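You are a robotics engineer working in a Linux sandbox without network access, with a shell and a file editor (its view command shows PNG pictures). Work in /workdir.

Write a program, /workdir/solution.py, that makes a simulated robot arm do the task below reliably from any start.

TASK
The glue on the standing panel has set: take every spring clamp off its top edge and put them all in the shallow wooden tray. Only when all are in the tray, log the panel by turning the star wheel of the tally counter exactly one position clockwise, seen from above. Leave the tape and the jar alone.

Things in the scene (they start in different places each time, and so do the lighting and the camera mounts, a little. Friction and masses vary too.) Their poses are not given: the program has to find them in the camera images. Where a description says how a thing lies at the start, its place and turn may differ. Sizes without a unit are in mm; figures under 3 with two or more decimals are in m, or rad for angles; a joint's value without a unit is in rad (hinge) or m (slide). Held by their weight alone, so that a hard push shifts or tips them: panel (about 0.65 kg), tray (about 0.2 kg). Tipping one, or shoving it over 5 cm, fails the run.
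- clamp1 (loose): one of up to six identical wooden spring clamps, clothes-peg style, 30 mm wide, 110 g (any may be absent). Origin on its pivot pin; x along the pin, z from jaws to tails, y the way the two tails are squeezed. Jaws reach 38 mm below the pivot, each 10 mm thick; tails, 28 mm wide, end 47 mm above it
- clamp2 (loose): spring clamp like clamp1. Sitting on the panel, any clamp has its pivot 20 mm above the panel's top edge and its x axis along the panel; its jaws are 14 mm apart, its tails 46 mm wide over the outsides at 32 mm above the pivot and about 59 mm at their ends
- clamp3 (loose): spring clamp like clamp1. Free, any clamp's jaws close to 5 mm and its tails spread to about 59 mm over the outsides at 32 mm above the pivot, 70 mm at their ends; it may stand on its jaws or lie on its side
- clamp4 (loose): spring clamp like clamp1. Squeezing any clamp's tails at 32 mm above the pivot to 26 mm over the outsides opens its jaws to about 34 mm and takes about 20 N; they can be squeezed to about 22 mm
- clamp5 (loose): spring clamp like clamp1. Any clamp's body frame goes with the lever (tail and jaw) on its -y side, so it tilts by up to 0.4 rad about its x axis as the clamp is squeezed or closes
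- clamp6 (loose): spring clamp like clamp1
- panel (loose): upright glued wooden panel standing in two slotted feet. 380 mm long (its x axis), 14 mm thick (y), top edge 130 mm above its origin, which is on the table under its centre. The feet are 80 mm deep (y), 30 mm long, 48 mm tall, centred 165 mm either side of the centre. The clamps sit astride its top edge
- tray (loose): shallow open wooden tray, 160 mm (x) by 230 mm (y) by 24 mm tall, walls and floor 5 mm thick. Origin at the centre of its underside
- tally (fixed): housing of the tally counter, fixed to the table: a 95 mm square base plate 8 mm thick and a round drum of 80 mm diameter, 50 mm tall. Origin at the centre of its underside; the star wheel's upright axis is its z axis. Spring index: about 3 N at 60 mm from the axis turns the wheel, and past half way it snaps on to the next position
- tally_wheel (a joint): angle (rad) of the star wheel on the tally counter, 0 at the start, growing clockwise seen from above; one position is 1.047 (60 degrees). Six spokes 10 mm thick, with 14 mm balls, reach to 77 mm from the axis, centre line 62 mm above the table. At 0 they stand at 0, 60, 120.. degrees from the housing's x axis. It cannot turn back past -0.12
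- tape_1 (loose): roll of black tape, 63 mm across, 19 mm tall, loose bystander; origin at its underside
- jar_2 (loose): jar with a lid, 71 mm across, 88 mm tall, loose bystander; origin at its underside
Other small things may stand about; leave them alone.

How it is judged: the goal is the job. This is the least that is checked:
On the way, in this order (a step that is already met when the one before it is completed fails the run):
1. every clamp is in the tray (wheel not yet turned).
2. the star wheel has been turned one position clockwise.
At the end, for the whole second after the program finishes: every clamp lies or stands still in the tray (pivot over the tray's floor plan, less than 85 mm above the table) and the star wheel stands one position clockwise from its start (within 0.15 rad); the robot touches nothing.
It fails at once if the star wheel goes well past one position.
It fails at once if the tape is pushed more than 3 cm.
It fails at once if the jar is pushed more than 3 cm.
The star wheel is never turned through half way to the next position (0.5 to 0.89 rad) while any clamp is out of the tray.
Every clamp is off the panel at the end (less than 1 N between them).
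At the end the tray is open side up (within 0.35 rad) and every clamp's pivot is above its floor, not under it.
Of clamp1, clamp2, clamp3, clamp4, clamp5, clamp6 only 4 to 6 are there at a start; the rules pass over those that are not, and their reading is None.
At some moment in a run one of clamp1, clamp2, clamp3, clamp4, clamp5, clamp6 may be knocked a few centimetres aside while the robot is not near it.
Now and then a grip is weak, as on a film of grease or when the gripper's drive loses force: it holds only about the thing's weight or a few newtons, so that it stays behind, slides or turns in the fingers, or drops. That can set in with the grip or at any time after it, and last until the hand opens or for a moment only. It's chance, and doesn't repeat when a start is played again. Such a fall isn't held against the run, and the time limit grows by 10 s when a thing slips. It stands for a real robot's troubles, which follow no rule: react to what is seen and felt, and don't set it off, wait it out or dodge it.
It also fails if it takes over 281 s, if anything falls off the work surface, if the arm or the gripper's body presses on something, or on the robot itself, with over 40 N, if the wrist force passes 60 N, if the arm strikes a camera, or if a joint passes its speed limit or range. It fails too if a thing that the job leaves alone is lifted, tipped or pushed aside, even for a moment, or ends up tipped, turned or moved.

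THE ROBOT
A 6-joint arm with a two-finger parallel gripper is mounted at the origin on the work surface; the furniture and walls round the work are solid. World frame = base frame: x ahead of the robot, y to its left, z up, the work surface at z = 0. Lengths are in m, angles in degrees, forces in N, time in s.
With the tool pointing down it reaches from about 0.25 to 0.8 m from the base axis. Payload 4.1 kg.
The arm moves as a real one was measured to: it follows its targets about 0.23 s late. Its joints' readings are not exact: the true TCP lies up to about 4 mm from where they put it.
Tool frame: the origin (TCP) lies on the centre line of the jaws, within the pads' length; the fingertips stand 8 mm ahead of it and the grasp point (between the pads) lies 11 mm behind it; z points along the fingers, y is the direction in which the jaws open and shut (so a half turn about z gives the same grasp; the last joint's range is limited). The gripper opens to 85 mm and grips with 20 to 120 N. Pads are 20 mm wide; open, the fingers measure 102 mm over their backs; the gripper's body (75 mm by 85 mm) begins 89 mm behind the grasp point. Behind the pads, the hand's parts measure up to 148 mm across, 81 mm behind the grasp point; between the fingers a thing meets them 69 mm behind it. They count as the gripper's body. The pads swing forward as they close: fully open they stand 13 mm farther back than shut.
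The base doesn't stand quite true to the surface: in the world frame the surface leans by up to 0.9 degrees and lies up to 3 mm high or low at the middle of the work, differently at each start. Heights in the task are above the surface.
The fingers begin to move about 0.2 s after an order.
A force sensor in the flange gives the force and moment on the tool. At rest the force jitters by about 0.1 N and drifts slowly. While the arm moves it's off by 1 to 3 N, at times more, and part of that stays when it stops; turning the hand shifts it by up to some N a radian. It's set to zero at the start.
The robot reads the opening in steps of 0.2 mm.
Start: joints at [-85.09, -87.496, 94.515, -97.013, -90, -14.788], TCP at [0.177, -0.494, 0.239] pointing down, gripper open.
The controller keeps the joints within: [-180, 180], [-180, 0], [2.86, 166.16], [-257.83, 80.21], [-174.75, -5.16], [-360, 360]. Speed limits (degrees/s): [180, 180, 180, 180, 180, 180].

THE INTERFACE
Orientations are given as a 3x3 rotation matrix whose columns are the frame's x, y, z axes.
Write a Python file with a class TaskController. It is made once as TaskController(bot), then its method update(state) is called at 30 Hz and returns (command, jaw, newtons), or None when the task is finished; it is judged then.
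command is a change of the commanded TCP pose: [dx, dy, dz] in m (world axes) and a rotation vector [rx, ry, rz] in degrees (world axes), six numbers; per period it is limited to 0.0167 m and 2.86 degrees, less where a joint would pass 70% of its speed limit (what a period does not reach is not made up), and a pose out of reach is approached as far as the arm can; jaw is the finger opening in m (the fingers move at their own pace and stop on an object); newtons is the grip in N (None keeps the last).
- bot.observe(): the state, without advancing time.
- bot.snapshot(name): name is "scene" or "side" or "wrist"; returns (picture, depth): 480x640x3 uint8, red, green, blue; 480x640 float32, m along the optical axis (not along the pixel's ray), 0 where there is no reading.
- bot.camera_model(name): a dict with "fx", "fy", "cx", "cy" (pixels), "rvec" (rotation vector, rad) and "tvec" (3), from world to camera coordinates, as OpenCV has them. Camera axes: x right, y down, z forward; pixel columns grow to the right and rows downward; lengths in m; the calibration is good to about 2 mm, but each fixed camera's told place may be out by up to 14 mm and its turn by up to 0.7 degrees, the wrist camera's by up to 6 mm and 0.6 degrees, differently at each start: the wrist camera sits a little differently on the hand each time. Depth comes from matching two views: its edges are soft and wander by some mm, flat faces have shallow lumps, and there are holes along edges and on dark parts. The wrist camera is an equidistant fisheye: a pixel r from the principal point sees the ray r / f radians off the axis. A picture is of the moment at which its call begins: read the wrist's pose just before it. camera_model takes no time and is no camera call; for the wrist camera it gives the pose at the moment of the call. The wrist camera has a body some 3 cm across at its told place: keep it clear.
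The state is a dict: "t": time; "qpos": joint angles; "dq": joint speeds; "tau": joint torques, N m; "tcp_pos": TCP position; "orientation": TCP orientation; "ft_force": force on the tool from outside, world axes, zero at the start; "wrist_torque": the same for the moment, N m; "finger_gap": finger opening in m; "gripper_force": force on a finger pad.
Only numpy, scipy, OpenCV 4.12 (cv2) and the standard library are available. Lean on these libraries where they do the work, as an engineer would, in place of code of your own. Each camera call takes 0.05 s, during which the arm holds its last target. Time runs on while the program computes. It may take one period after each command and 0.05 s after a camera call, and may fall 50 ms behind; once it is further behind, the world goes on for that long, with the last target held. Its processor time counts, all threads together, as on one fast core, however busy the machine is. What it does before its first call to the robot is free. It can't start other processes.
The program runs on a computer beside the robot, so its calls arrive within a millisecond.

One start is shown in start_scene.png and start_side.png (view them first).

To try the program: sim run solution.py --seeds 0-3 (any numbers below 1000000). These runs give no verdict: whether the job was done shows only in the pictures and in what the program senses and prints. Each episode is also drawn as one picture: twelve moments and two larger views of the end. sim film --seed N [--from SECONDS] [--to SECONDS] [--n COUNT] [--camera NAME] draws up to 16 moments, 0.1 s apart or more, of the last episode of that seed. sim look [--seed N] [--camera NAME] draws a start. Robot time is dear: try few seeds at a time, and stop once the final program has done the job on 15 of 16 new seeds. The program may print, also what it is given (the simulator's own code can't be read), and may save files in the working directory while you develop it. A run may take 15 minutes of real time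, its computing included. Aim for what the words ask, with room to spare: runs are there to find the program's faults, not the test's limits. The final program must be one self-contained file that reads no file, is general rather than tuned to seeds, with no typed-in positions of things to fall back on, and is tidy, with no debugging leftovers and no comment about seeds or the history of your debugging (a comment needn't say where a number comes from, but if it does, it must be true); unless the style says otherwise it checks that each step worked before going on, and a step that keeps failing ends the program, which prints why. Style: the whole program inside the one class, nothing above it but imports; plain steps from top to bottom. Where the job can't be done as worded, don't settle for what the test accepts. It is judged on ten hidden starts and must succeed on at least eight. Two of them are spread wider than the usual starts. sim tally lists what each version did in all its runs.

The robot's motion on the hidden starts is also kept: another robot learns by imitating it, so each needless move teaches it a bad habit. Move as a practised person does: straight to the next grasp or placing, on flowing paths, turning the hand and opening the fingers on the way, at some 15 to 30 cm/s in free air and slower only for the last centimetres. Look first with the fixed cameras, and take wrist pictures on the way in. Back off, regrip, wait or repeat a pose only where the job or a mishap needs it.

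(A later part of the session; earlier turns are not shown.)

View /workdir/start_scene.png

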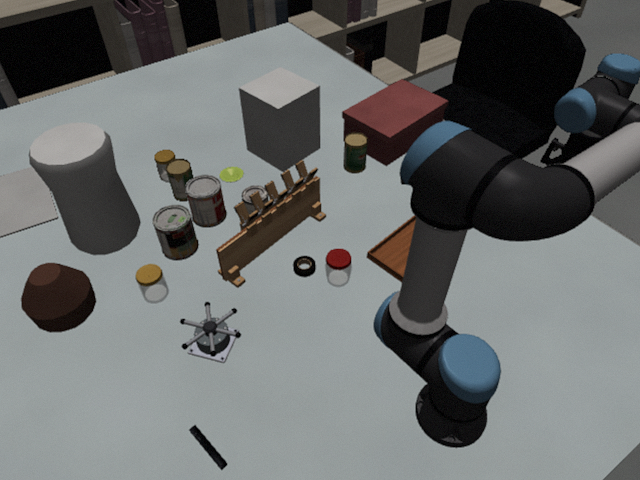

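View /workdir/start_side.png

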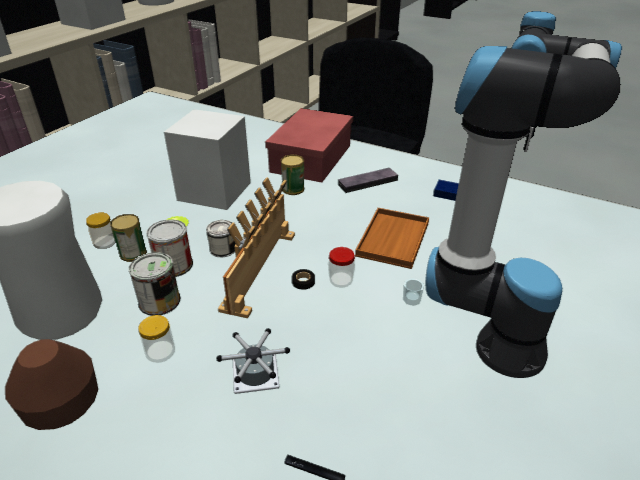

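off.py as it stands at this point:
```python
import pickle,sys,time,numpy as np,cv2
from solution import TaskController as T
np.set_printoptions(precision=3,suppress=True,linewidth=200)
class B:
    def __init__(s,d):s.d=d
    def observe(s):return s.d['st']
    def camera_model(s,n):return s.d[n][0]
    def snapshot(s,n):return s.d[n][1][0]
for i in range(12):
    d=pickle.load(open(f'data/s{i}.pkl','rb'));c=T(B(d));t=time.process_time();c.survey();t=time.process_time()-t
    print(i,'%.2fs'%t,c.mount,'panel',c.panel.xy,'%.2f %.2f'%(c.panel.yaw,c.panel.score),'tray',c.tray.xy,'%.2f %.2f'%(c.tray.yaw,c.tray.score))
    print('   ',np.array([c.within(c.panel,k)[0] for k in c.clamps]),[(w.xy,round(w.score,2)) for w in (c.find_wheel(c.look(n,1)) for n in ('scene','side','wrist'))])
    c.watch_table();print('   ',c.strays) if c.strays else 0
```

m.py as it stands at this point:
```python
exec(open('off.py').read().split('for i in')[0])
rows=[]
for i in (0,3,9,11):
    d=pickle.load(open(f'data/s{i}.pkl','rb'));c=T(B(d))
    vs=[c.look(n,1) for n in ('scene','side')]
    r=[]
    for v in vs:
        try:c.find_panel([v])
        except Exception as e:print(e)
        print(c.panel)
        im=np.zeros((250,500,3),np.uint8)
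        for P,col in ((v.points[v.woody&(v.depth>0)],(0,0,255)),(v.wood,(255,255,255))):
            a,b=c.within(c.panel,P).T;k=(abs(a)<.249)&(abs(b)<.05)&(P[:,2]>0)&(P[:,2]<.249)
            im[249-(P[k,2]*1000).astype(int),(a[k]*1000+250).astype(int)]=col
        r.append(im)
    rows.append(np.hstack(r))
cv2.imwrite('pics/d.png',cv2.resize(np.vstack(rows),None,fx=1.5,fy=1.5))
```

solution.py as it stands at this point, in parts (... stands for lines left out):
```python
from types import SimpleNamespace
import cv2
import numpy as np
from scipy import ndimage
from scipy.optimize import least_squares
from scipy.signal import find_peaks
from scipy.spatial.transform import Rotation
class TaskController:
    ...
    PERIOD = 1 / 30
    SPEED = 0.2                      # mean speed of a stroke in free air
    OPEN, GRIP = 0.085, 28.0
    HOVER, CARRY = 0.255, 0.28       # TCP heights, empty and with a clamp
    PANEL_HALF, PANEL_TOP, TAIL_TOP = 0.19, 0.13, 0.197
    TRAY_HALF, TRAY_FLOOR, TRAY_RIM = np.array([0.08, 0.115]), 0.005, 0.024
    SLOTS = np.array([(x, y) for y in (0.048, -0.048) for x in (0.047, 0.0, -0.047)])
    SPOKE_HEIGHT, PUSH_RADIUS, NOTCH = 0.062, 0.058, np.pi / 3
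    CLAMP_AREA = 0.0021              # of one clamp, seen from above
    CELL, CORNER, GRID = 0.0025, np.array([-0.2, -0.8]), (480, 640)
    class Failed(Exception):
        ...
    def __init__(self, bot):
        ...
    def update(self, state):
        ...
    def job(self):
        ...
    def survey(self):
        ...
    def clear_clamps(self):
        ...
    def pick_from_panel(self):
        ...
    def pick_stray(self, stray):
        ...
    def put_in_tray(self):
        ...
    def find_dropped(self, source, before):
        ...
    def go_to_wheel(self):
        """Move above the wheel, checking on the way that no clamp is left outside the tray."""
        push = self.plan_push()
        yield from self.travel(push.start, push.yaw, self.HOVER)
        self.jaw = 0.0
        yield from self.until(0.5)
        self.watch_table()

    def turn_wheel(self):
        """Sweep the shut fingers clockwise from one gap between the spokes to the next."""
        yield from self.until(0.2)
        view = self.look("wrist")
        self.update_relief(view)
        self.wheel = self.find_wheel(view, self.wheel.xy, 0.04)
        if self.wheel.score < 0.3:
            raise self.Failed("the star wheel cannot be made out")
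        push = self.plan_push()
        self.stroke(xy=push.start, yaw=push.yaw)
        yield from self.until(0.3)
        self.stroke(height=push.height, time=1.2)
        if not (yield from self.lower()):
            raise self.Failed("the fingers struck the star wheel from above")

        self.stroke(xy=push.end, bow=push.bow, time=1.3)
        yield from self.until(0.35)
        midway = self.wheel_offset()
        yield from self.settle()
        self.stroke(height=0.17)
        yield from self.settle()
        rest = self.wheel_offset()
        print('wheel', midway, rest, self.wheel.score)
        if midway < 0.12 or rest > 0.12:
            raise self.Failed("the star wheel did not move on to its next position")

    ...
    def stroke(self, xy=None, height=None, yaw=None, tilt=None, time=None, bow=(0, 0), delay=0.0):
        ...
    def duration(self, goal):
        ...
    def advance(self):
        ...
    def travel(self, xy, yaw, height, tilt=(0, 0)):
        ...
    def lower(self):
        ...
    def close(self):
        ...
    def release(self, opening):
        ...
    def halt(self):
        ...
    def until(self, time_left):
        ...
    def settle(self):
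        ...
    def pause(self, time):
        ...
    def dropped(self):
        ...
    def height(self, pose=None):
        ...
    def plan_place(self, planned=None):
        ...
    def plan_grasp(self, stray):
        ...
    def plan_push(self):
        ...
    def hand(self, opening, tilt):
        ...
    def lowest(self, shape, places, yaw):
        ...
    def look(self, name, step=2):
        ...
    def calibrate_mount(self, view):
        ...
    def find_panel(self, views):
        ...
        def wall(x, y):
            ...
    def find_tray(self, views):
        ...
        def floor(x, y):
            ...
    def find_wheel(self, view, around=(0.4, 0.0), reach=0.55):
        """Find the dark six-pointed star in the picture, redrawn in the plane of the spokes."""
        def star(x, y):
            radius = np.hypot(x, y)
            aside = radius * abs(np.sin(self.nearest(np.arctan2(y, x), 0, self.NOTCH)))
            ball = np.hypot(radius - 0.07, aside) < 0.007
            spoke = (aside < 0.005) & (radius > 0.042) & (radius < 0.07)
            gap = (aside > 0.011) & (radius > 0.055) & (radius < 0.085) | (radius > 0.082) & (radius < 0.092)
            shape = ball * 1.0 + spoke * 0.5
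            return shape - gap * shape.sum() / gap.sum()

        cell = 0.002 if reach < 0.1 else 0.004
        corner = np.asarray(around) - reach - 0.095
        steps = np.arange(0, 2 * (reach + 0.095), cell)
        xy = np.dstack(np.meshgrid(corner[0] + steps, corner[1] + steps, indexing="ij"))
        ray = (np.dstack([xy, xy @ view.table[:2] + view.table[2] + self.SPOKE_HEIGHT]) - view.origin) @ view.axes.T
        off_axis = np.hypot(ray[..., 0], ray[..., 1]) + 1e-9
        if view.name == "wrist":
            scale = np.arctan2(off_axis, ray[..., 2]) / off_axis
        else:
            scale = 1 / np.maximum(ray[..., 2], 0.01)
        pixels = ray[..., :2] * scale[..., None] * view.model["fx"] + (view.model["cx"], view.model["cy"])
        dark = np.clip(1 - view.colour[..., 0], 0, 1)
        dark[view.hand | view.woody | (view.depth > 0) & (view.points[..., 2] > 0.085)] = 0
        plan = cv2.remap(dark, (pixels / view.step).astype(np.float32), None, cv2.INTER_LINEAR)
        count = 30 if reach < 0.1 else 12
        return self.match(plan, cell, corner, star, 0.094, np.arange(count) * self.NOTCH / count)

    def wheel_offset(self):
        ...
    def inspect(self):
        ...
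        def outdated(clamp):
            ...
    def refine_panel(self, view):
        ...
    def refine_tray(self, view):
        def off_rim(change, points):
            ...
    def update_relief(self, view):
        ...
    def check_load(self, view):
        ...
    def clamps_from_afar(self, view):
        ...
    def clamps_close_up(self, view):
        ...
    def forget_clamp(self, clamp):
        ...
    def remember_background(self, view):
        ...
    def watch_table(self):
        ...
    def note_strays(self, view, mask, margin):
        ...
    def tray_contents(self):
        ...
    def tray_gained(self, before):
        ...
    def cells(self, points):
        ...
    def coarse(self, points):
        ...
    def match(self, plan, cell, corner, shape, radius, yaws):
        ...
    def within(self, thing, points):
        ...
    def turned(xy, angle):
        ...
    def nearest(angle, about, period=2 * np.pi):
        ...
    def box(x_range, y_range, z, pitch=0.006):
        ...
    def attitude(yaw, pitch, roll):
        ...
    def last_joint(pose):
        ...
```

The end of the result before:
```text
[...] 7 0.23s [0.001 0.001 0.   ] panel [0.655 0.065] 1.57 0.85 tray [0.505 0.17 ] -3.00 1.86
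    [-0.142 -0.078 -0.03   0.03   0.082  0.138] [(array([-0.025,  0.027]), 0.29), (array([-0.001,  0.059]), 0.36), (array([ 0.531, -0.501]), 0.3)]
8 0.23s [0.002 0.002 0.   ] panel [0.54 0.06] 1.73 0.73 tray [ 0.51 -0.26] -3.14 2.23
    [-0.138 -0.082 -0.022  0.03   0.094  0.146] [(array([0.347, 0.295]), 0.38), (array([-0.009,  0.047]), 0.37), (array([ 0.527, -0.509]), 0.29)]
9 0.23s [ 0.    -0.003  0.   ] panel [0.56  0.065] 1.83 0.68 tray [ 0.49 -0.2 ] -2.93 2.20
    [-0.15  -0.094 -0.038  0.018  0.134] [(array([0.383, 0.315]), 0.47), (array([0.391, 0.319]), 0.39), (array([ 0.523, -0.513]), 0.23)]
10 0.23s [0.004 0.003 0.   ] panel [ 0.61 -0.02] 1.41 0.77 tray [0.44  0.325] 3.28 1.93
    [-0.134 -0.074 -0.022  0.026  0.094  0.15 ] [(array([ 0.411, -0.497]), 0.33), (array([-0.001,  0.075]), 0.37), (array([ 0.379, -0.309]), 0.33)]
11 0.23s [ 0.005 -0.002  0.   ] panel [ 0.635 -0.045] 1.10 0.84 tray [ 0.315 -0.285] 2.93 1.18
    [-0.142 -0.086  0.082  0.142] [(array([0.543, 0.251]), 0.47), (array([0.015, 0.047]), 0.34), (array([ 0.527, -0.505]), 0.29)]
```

```bash
cd /workdir; cat > m.py <<'E'
exec(open('off.py').read().split('for i in')[0])
rows=[];P=[]
class T2(T):
    def match(s,plan,*a):P.append(plan);return T.match(s,plan,*a)
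for i in range(12):
    d=pickle.load(open(f'data/s{i}.pkl','rb'));c=T2(B(d));c.find_wheel(c.look('side',1))
cv2.imwrite('pics/d.png',cv2.resize(np.vstack([np.hstack(P[i*4:i*4+4]) for i in range(3)])*255,None,fx=1.5,fy=1.5))
E
python3 m.py
```

View /workdir/pics/d.png

```text
[ WARN:0@0.977] global loadsave.cpp:1063 imwrite_ Unsupported depth image for selected encoder is fallbacked to CV_8U.
```

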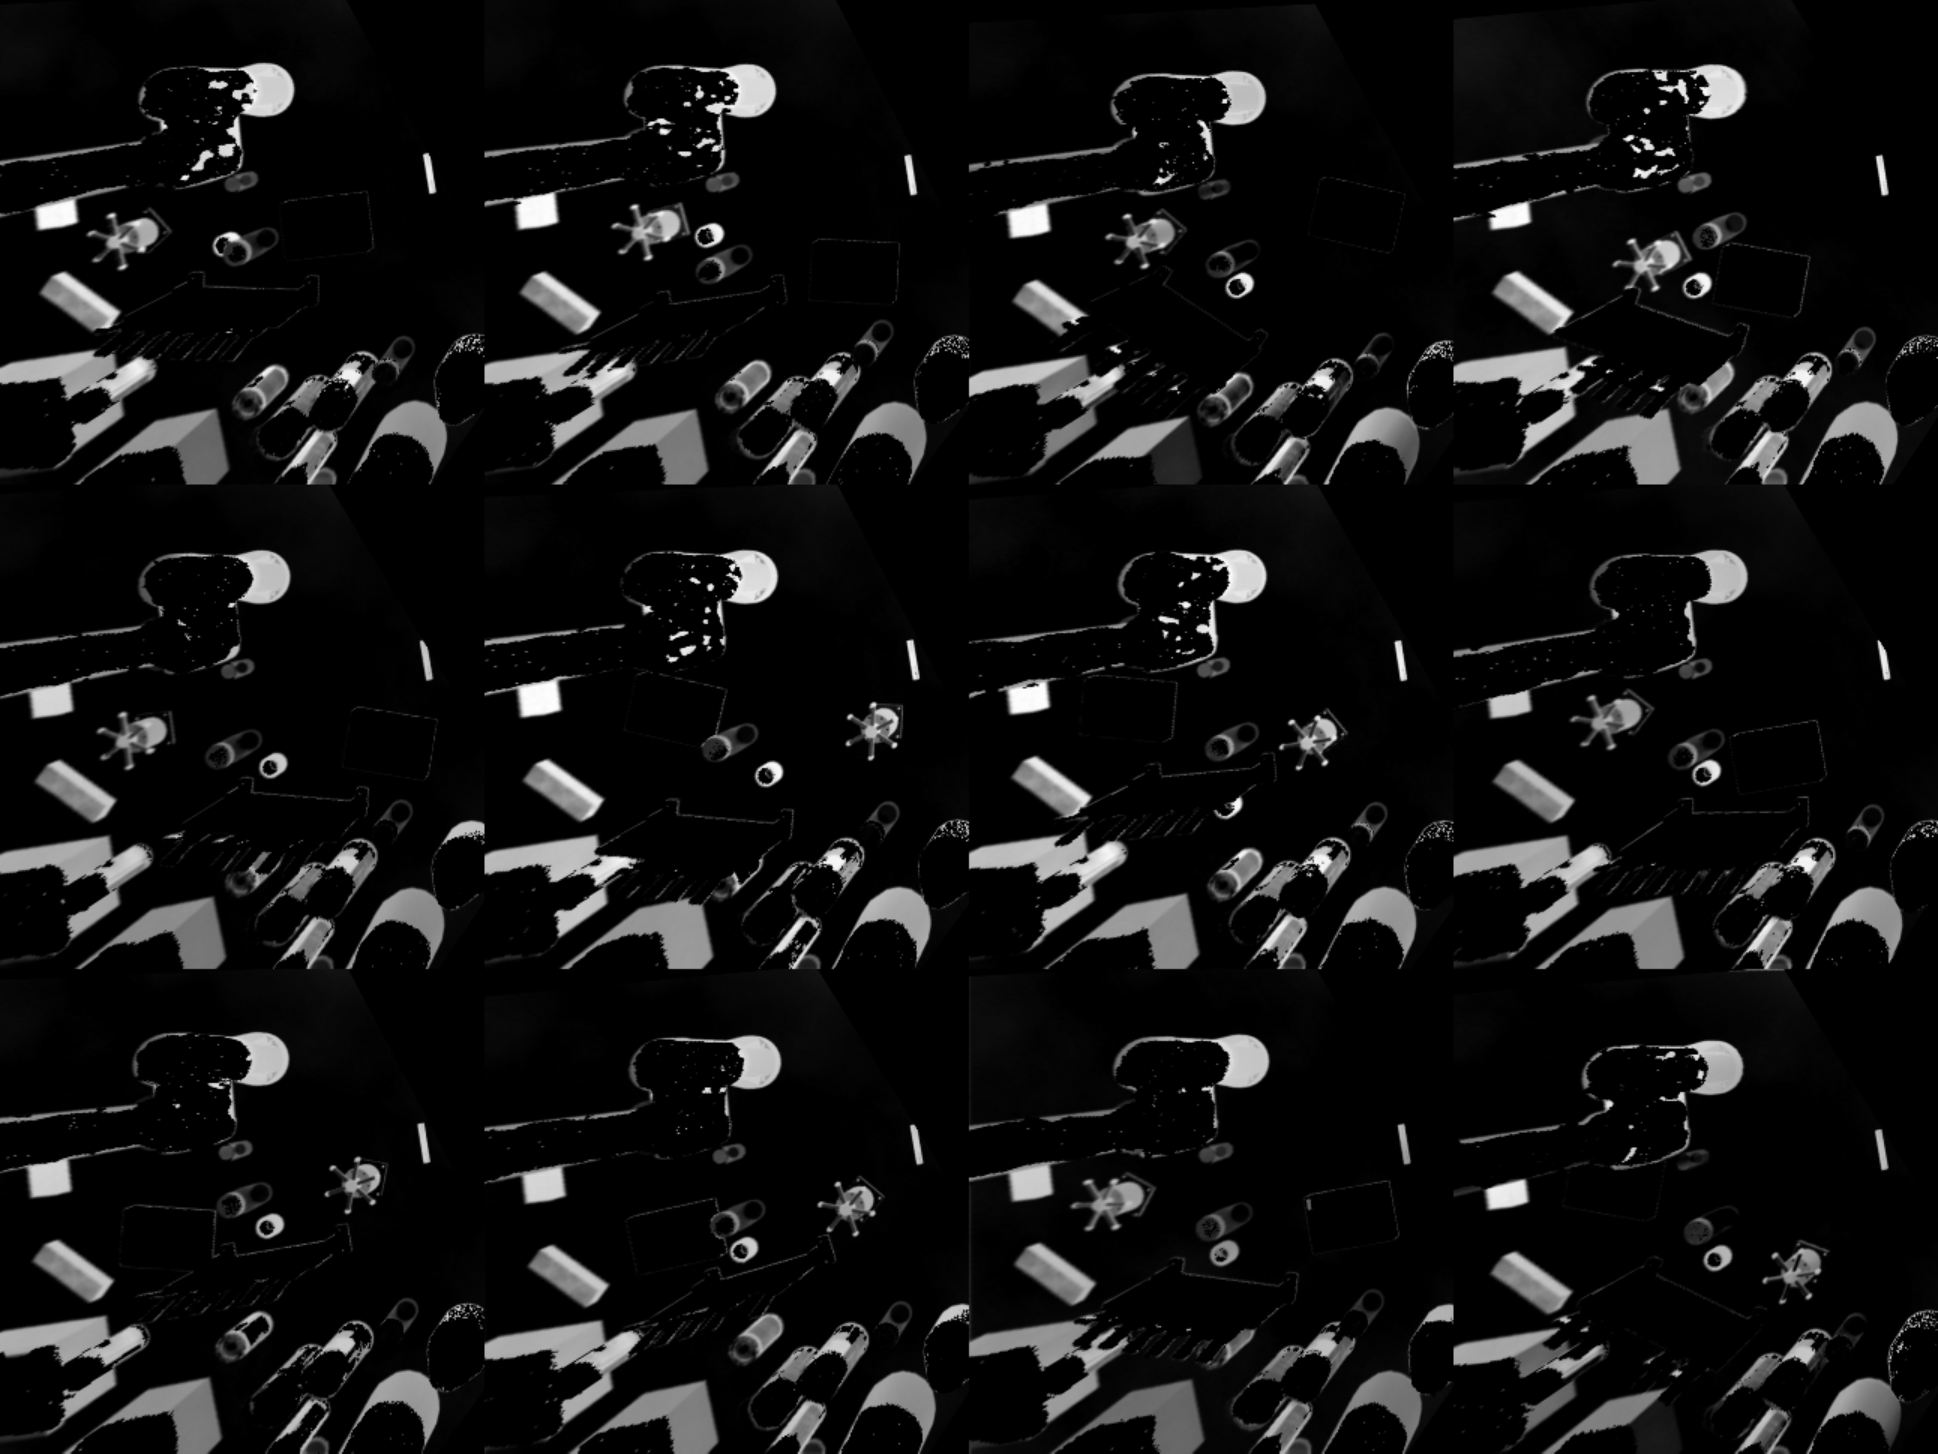

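```bash
cd /workdir; cat > ed.py <<'E'
class Ed:
    def __init__(s,f='solution.py'):s.f=f;s.s=open(f).read()
    def __call__(s,a,b):
        assert s.s.count(a)==1,(a,s.s.count(a)); s.s=s.s.replace(a,b); open(s.f,'w').write(s.s)
E
python3 - <<'E'
from ed import Ed
rep=Ed()
rep('''        dark = np.clip(1 - view.colour[..., 0], 0, 1)
        dark[view.hand | view.woody | (view.depth > 0) & (view.points[..., 2] > 0.085)] = 0
        plan = cv2.remap(dark, (pixels / view.step).astype(np.float32), None, cv2.INTER_LINEAR)
''','''        pixels = (pixels / view.step).astype(np.float32)
        dark = cv2.remap(np.clip(1 - view.colour[..., 0], 0, 1), pixels, None, cv2.INTER_LINEAR)
        thin = cv2.morphologyEx(dark, cv2.MORPH_TOPHAT, np.ones((round(0.022 / cell) | 1,) * 2, np.uint8))
        other = view.hand | view.woody | (view.depth > 0) & (view.points[..., 2] > 0.09)
        plan = thin * (cv2.remap(cv2.dilate(other.astype(np.uint8), None), pixels, None, cv2.INTER_NEAREST) == 0)
''')
E
sed -i 's/for w in (c.find_wheel/for w in (c.find_wheel/' off.py; python3 off.py | grep array | sed 's/.*\] \[(/[(/'
```

```text
[(array([ 0.423, -0.037]), 0.13), (array([ 0.395, -0.333]), 0.37), (array([ 0.395, -0.341]), 0.46)]
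[(array([ 0.443, -0.049]), 0.18), (array([ 0.371, -0.229]), 0.4), (array([ 0.523, -0.513]), 0.18)]
[(array([ 0.367, -0.197]), 0.14), (array([ 0.395, -0.201]), 0.36), (array([ 0.535, -0.501]), 0.18)]
[(array([ 0.463, -0.141]), 0.37), (array([ 0.459, -0.141]), 0.36), (array([ 0.523, -0.513]), 0.21)]
[(array([0.143, 0.463]), 0.16), (array([ 0.435, -0.309]), 0.32), (array([ 0.427, -0.305]), 0.31)]
[(array([0.411, 0.383]), 0.39), (array([0.411, 0.387]), 0.4), (array([ 0.535, -0.501]), 0.17)]
[(array([0.451, 0.259]), 0.38), (array([0.439, 0.259]), 0.4), (array([ 0.523, -0.513]), 0.22)]
[(array([0.227, 0.467]), 0.14), (array([ 0.387, -0.253]), 0.3), (array([ 0.531, -0.501]), 0.21)]
[(array([0.347, 0.295]), 0.36), (array([0.331, 0.295]), 0.34), (array([ 0.527, -0.509]), 0.15)]
[(array([0.383, 0.315]), 0.43), (array([0.391, 0.319]), 0.37), (array([ 0.527, -0.509]), 0.15)]
[(array([0.267, 0.479]), 0.15), (array([ 0.383, -0.293]), 0.32), (array([ 0.379, -0.309]), 0.29)]
[(array([0.543, 0.251]), 0.45), (array([0.571, 0.255]), 0.31), (array([ 0.531, -0.501]), 0.18)]
```

```bash
cd /workdir; python3 - <<'E'
from ed import Ed
rep=Ed()
rep('''        push = self.plan_push()
        yield from self.travel(push.start''','''        if self.wheel.score < 0.27:
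            found = [self.find_wheel(self.look(name, step=1)) for name in ("scene", "side")]
            self.wheel = max(found + [self.wheel], key=lambda w: w.score)
        push = self.plan_push()
        yield from self.travel(push.start''')
rep("self.wheel.score < 0.3:","self.wheel.score < 0.2:")
E
cat > wrap.txt <<'E'

import pickle as _pk, time as _tm, sys as _sys
_Base = TaskController
class _Bot:
    def __init__(s, b): s.b=b; s.pics=[]
    def observe(s): s.st=s.b.observe(); return s.st
    def camera_model(s,n): s.m=s.b.camera_model(n); return s.m
    def snapshot(s,n):
        im,dp=s.b.snapshot(n); s.pics.append((n,s.st,s.m,im,dp)); return im,dp
class TaskController(_Base):
    def __init__(s,bot):
        _Base.__init__(s,_Bot(bot)); s.log=[]; s.ev=[]; s.debug=None; s.n=0; s.force=None
        np.set_printoptions(precision=3,suppress=True,linewidth=200)
    def inspect(s):
        s.debug=None
        r=_Base.inspect(s)
        s.ev.append('%.1f #%d tcp%s tray%s %.3f panel%s %.3f seen%s n=%d strays%s dbg%s'%(s.state['t'],len(s.bot.pics)-1,s.state['tcp_pos'],s.tray.xy,s.tray.yaw,s.panel.xy,s.panel.yaw,np.array(r).round(4).tolist(),len(s.clamps),[k.xy for k in s.strays],s.debug and np.array(s.debug)))
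        return r
    def plan_place(s,*a):
        p=_Base.plan_place(s,*a); s.ev.append('   place %s h%.3f hang%.3f yaw %.2f'%(s.within(s.tray,p.xy),p.height,s.load.hang,p.yaw)); return p
    def plan_grasp(s,*a):
        p=_Base.plan_grasp(s,*a); s.ev.append('   grasp %s'%p); print(s.ev[-1]); return p
    def close(s):
        g=yield from _Base.close(s); s.n+=1; s.tc=s.state['t']; s.ev.append('   gap %.4f'%g); return g
    def update(s,st):
        t=_tm.process_time()
        try: r=_Base.update(s,st)
        except Exception:
            import traceback; print(traceback.format_exc()); r=None
        if r and s.load and s.n in DROPS and st['t']-s.tc>DROPS[s.n]:
            s.force=st['t']; DROPS.pop(s.n); print('forced drop',st['t'])
        if r and s.force and st['t']-s.force<.5: r=(r[0],.085,r[2])
        s.log.append((st,s.pose.copy(),s.jaw,_tm.process_time()-t))
        if r is None:
            name='/workdir/runs/%d.pkl'%(_tm.time()*1000%1e9)
            _pk.dump((s.log,s.bot.pics,s.ev),open(name,'wb')); print('clamps grips',s.n,name)
        return r
E
cat > go.sh <<'E'
#!/bin/bash
# usage: go.sh "seed seed ..." [drops dict]
mkdir -p runs
for sd in $1; do
( (cat solution.py; echo "DROPS=${2:-{\}}"; cat wrap.txt) > dev_$sd.py; sim run dev_$sd.py --seeds $sd > runs/out_$sd.txt 2>&1; f=$(grep -o '/workdir/runs/[0-9]*.pkl' runs/out_$sd.txt); [ -n "$f" ] && mv $f runs/s$sd.pkl; rm dev_$sd.py ) &
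done; wait
for sd in $1; do grep -v '^1 run\|printed:' runs/out_$sd.txt | sed 's/(forces smoothed.*limit)//'; done
E
chmod +x go.sh; cat > ev.py <<'E'
import pickle,sys
print('\n'.join(pickle.load(open(f'runs/s{sys.argv[1]}.pkl','rb'))[2]))
E
time ./go.sh "0 5"; python3 ev.py 0
```

```text
seed 0: stopped at 55.96 s: the program stopped with an error, or used up its computing time (55.96 s, 0.16 s of it while the program computed)
  peaks : {'wrist_N': 3.5, 'joint_speed': 0.6}
    Traceback (most recent call last):
      File "/workdir/dev_0.py", line 864, in update
        _pk.dump((s.log,s.bot.pics,s.ev),open(name,'wb')); print('clamps grips',s.n,name)
        ~~~~~~~~^^^^^^^^^^^^^^^^^^^^^^^^^^^^^^^^^^^^^^^^^
    OSError: [Errno 27] File too large
    wheel 0.3839724354387525 0.0 0.47054779529571533
    Done: the clamps are in the tray and the wheel has gone one position on.
seed 0 drawn, picture: /workdir/pics/film_15_0.png
seed 5: ran (61.81 s, 1.14 s of it while the program computed)
  peaks : {'wrist_N': 38.17, 'joint_speed': 0.59}
       grasp namespace(xy=array([0.752, 0.255]), yaw=np.float64(3.316125578789226), tilt=(0, 0), height=np.float64(0.06930944710969925), opening=np.float64(0.07676914908067536), cost=np.float64(0.0691902325707453))
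    42.5 s: the fingers missed a loose clamp
    44.0 s: no loose clamp where one had been seen
       grasp namespace(xy=array([0.675, 0.384]), yaw=np.float64(3.6651914291880914), tilt=(0, 0), height=np.float64(0.051091063916683194), opening=np.float64(0.07705127018922202), cost=np.float64(0.024905686166492583))
       grasp None
    Stopped: a loose clamp lies where the hand has no room to grasp it
    clamps grips 6 /workdir/runs/219973909.pkl
seed 5 drawn, picture: /workdir/pics/film_14_5.png

real	1m30.278s
user	0m0.077s
sys	0m0.037s
Traceback (most recent call last):
  File "/workdir/ev.py", line 2, in <module>
    print('\n'.join(pickle.load(open(f'runs/s{sys.argv[1]}.pkl','rb'))[2]))
                                ~~~~^^^^^^^^^^^^^^^^^^^^^^^^^^^^^^^^^
FileNotFoundError: [Errno 2] No such file or directory: 'runs/s0.pkl'
```

```bash
cd /workdir; ls -la runs; python3 ev.py 5
```

View /workdir/pics/film_14_5.png

View /workdir/pics/film_15_0.png

```text
total 121288
drwxr-xr-x 2 agent agent     4096 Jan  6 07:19 .
drwxr-xr-x 5 agent agent     4096 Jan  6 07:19 ..
-rw-r--r-- 1 agent agent 67108864 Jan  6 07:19 219969631.pkl
-rw-r--r-- 1 agent agent      733 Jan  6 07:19 out_0.txt
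-rw-r--r-- 1 agent agent      913 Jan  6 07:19 out_5.txt
-rw-r--r-- 1 agent agent 57069863 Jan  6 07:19 s5.pkl
3.4 #3 tcp[ 0.666 -0.105  0.242] tray[ 0.373 -0.208] 2.911 panel[ 0.691 -0.066] 1.478 seen[[0.6875, -0.0978, 0.2009], [0.6927, -0.0387, 0.2009], [0.6965, 0.009, 0.2012]] n=4 strays[] dbgNone
3.9 #4 tcp[ 0.686 -0.097  0.225] tray[ 0.375 -0.208] 2.921 panel[ 0.691 -0.066] 1.480 seen[[0.6869, -0.0977, 0.2009], [0.694, -0.0391, 0.201], [0.6979, 0.0094, 0.2012]] n=4 strays[] dbgNone
   gap 0.0195
   place [0.    0.048] h0.077 hang0.069 yaw 2.92
6.9 #5 tcp[ 0.46  -0.21   0.272] tray[ 0.373 -0.206] 2.919 panel[ 0.685 -0.065] 1.506 seen[[0.6926, -0.0381, 0.1991], [0.6942, 0.0099, 0.1997]] n=3 strays[] dbg[-0.012 -0.001]
   place [0.    0.048] h0.077 hang0.069 yaw 2.92
10.3 #6 tcp[ 0.386 -0.239  0.221] tray[ 0.372 -0.205] 2.923 panel[ 0.682 -0.065] 1.483 seen[[0.6906, -0.0349, 0.1986], [0.6987, 0.0141, 0.1982]] n=2 strays[] dbgNone
11.6 #7 tcp[ 0.663 -0.058  0.246] tray[ 0.374 -0.208] 2.918 panel[ 0.69  -0.066] 1.485 seen[[0.693, -0.0375, 0.2009], [0.6976, 0.0105, 0.2008], [0.7029, 0.0688, 0.2011]] n=3 strays[] dbgNone
12.1 #8 tcp[ 0.692 -0.038  0.228] tray[ 0.374 -0.208] 2.915 panel[ 0.691 -0.066] 1.481 seen[[0.6929, -0.0374, 0.2009], [0.698, 0.0108, 0.2012], [0.7026, 0.0685, 0.2009]] n=3 strays[] dbgNone
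   gap 0.0195
   place [0.047 0.048] h0.077 hang0.069 yaw 2.91
15.5 #9 tcp[ 0.402 -0.199  0.273] tray[ 0.373 -0.205] 2.922 panel[ 0.685 -0.065] 1.516 seen[[0.6952, 0.0114, 0.1987], [0.7004, 0.0693, 0.1979]] n=2 strays[] dbg[-0.006  0.001]
   place [0.047 0.048] h0.077 hang0.069 yaw 2.92
18.8 #10 tcp[ 0.337 -0.23   0.222] tray[ 0.372 -0.205] 2.920 panel[ 0.68  -0.065] 1.483 seen[[0.7011, 0.072, 0.1961]] n=2 strays[] dbgNone
20.4 #11 tcp[ 0.669 -0.007  0.246] tray[ 0.374 -0.208] 2.911 panel[ 0.691 -0.066] 1.483 seen[[0.6973, 0.0112, 0.2007], [0.7027, 0.0697, 0.201]] n=2 strays[] dbgNone
20.9 #12 tcp[0.696 0.011 0.228] tray[ 0.374 -0.208] 2.911 panel[ 0.692 -0.066] 1.485 seen[[0.6987, 0.012, 0.201], [0.7037, 0.0701, 0.201]] n=2 strays[] dbgNone
   gap 0.0195
   place [-0.047  0.048] h0.077 hang0.069 yaw 2.91
24.2 #13 tcp[ 0.482 -0.197  0.273] tray[ 0.373 -0.207] 2.917 panel[ 0.686 -0.065] 1.487 seen[[0.703, 0.0694, 0.1987]] n=1 strays[] dbg[-0.01 -0.  ]
   place [-0.047  0.048] h0.077 hang0.069 yaw 2.92
27.5 #14 tcp[ 0.425 -0.247  0.221] tray[ 0.372 -0.206] 2.919 panel[ 0.685 -0.065] 1.483 seen[] n=1 strays[] dbgNone
29.1 #15 tcp[0.684 0.046 0.245] tray[ 0.372 -0.206] 2.919 panel[ 0.692 -0.066] 1.480 seen[[0.7036, 0.0704, 0.201]] n=1 strays[] dbgNone
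29.6 #16 tcp[0.703 0.069 0.228] tray[ 0.372 -0.206] 2.919 panel[ 0.693 -0.066] 1.489 seen[[0.7049, 0.0702, 0.201]] n=1 strays[] dbgNone
   gap 0.0195
   place [ 0.    -0.048] h0.077 hang0.069 yaw 2.92
32.8 #17 tcp[ 0.467 -0.101  0.275] tray[ 0.373 -0.207] 2.915 panel[ 0.688 -0.066] 1.490 seen[] n=0 strays[array([0.768, 0.242])] dbg[-0.007  0.001]
   place [ 0.    -0.048] h0.077 hang0.069 yaw 2.92
36.1 #18 tcp[ 0.399 -0.148  0.223] tray[ 0.374 -0.206] 2.925 panel[ 0.688 -0.066] 1.490 seen[] n=0 strays[array([0.767, 0.242])] dbgNone
38.8 #19 tcp[0.804 0.228 0.243] tray[ 0.374 -0.206] 2.925 panel[ 0.692 -0.066] 1.479 seen[] n=0 strays[array([0.767, 0.242]), array([0.674, 0.385]), array([0.747, 0.537])] dbgNone
   grasp namespace(xy=array([0.752, 0.255]), yaw=np.float64(3.316125578789226), tilt=(0, 0), height=np.float64(0.06930944710969925), opening=np.float64(0.07676914908067536), cost=np.float64(0.0691902325707453))
   gap 0.0002
44.0 #20 tcp[0.797 0.247 0.246] tray[ 0.374 -0.206] 2.925 panel[ 0.693 -0.066] 1.479 seen[] n=0 strays[array([0.675, 0.384]), array([0.742, 0.539])] dbgNone
45.2 #21 tcp[0.71  0.385 0.245] tray[ 0.374 -0.206] 2.925 panel[ 0.693 -0.066] 1.479 seen[] n=0 strays[array([0.674, 0.385]), array([0.714, 0.551])] dbgNone
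   grasp namespace(xy=array([0.675, 0.384]), yaw=np.float64(3.6651914291880914), tilt=(0, 0), height=np.float64(0.051091063916683194), opening=np.float64(0.07705127018922202), cost=np.float64(0.024905686166492583))
   gap 0.0611
   place [-0.045 -0.046] h0.059 hang0.051 yaw 3.97
50.9 #22 tcp[ 0.444 -0.11   0.272] tray[ 0.373 -0.207] 2.920 panel[ 0.693 -0.066] 1.479 seen[] n=0 strays[array([0.714, 0.551])] dbgNone
   place [-0.045 -0.076] h0.072 hang0.051 yaw 3.97
   place [-0.045 -0.076] h0.072 hang0.051 yaw 3.97
53.0 #23 tcp[ 0.422 -0.146  0.145] tray[ 0.373 -0.207] 2.917 panel[ 0.693 -0.066] 1.479 seen[] n=0 strays[array([0.714, 0.551])] dbgNone
   place [-0.033 -0.035] h0.059 hang0.051 yaw 4.49
55.9 #24 tcp[ 0.407 -0.171  0.19 ] tray[ 0.373 -0.193] 2.944 panel[ 0.686 -0.066] 1.481 seen[] n=0 strays[array([0.714, 0.551])] dbgNone
59.8 #25 tcp[0.674 0.555 0.195] tray[ 0.373 -0.193] 2.944 panel[ 0.686 -0.066] 1.481 seen[] n=0 strays[array([0.712, 0.557])] dbgNone
   grasp None
```

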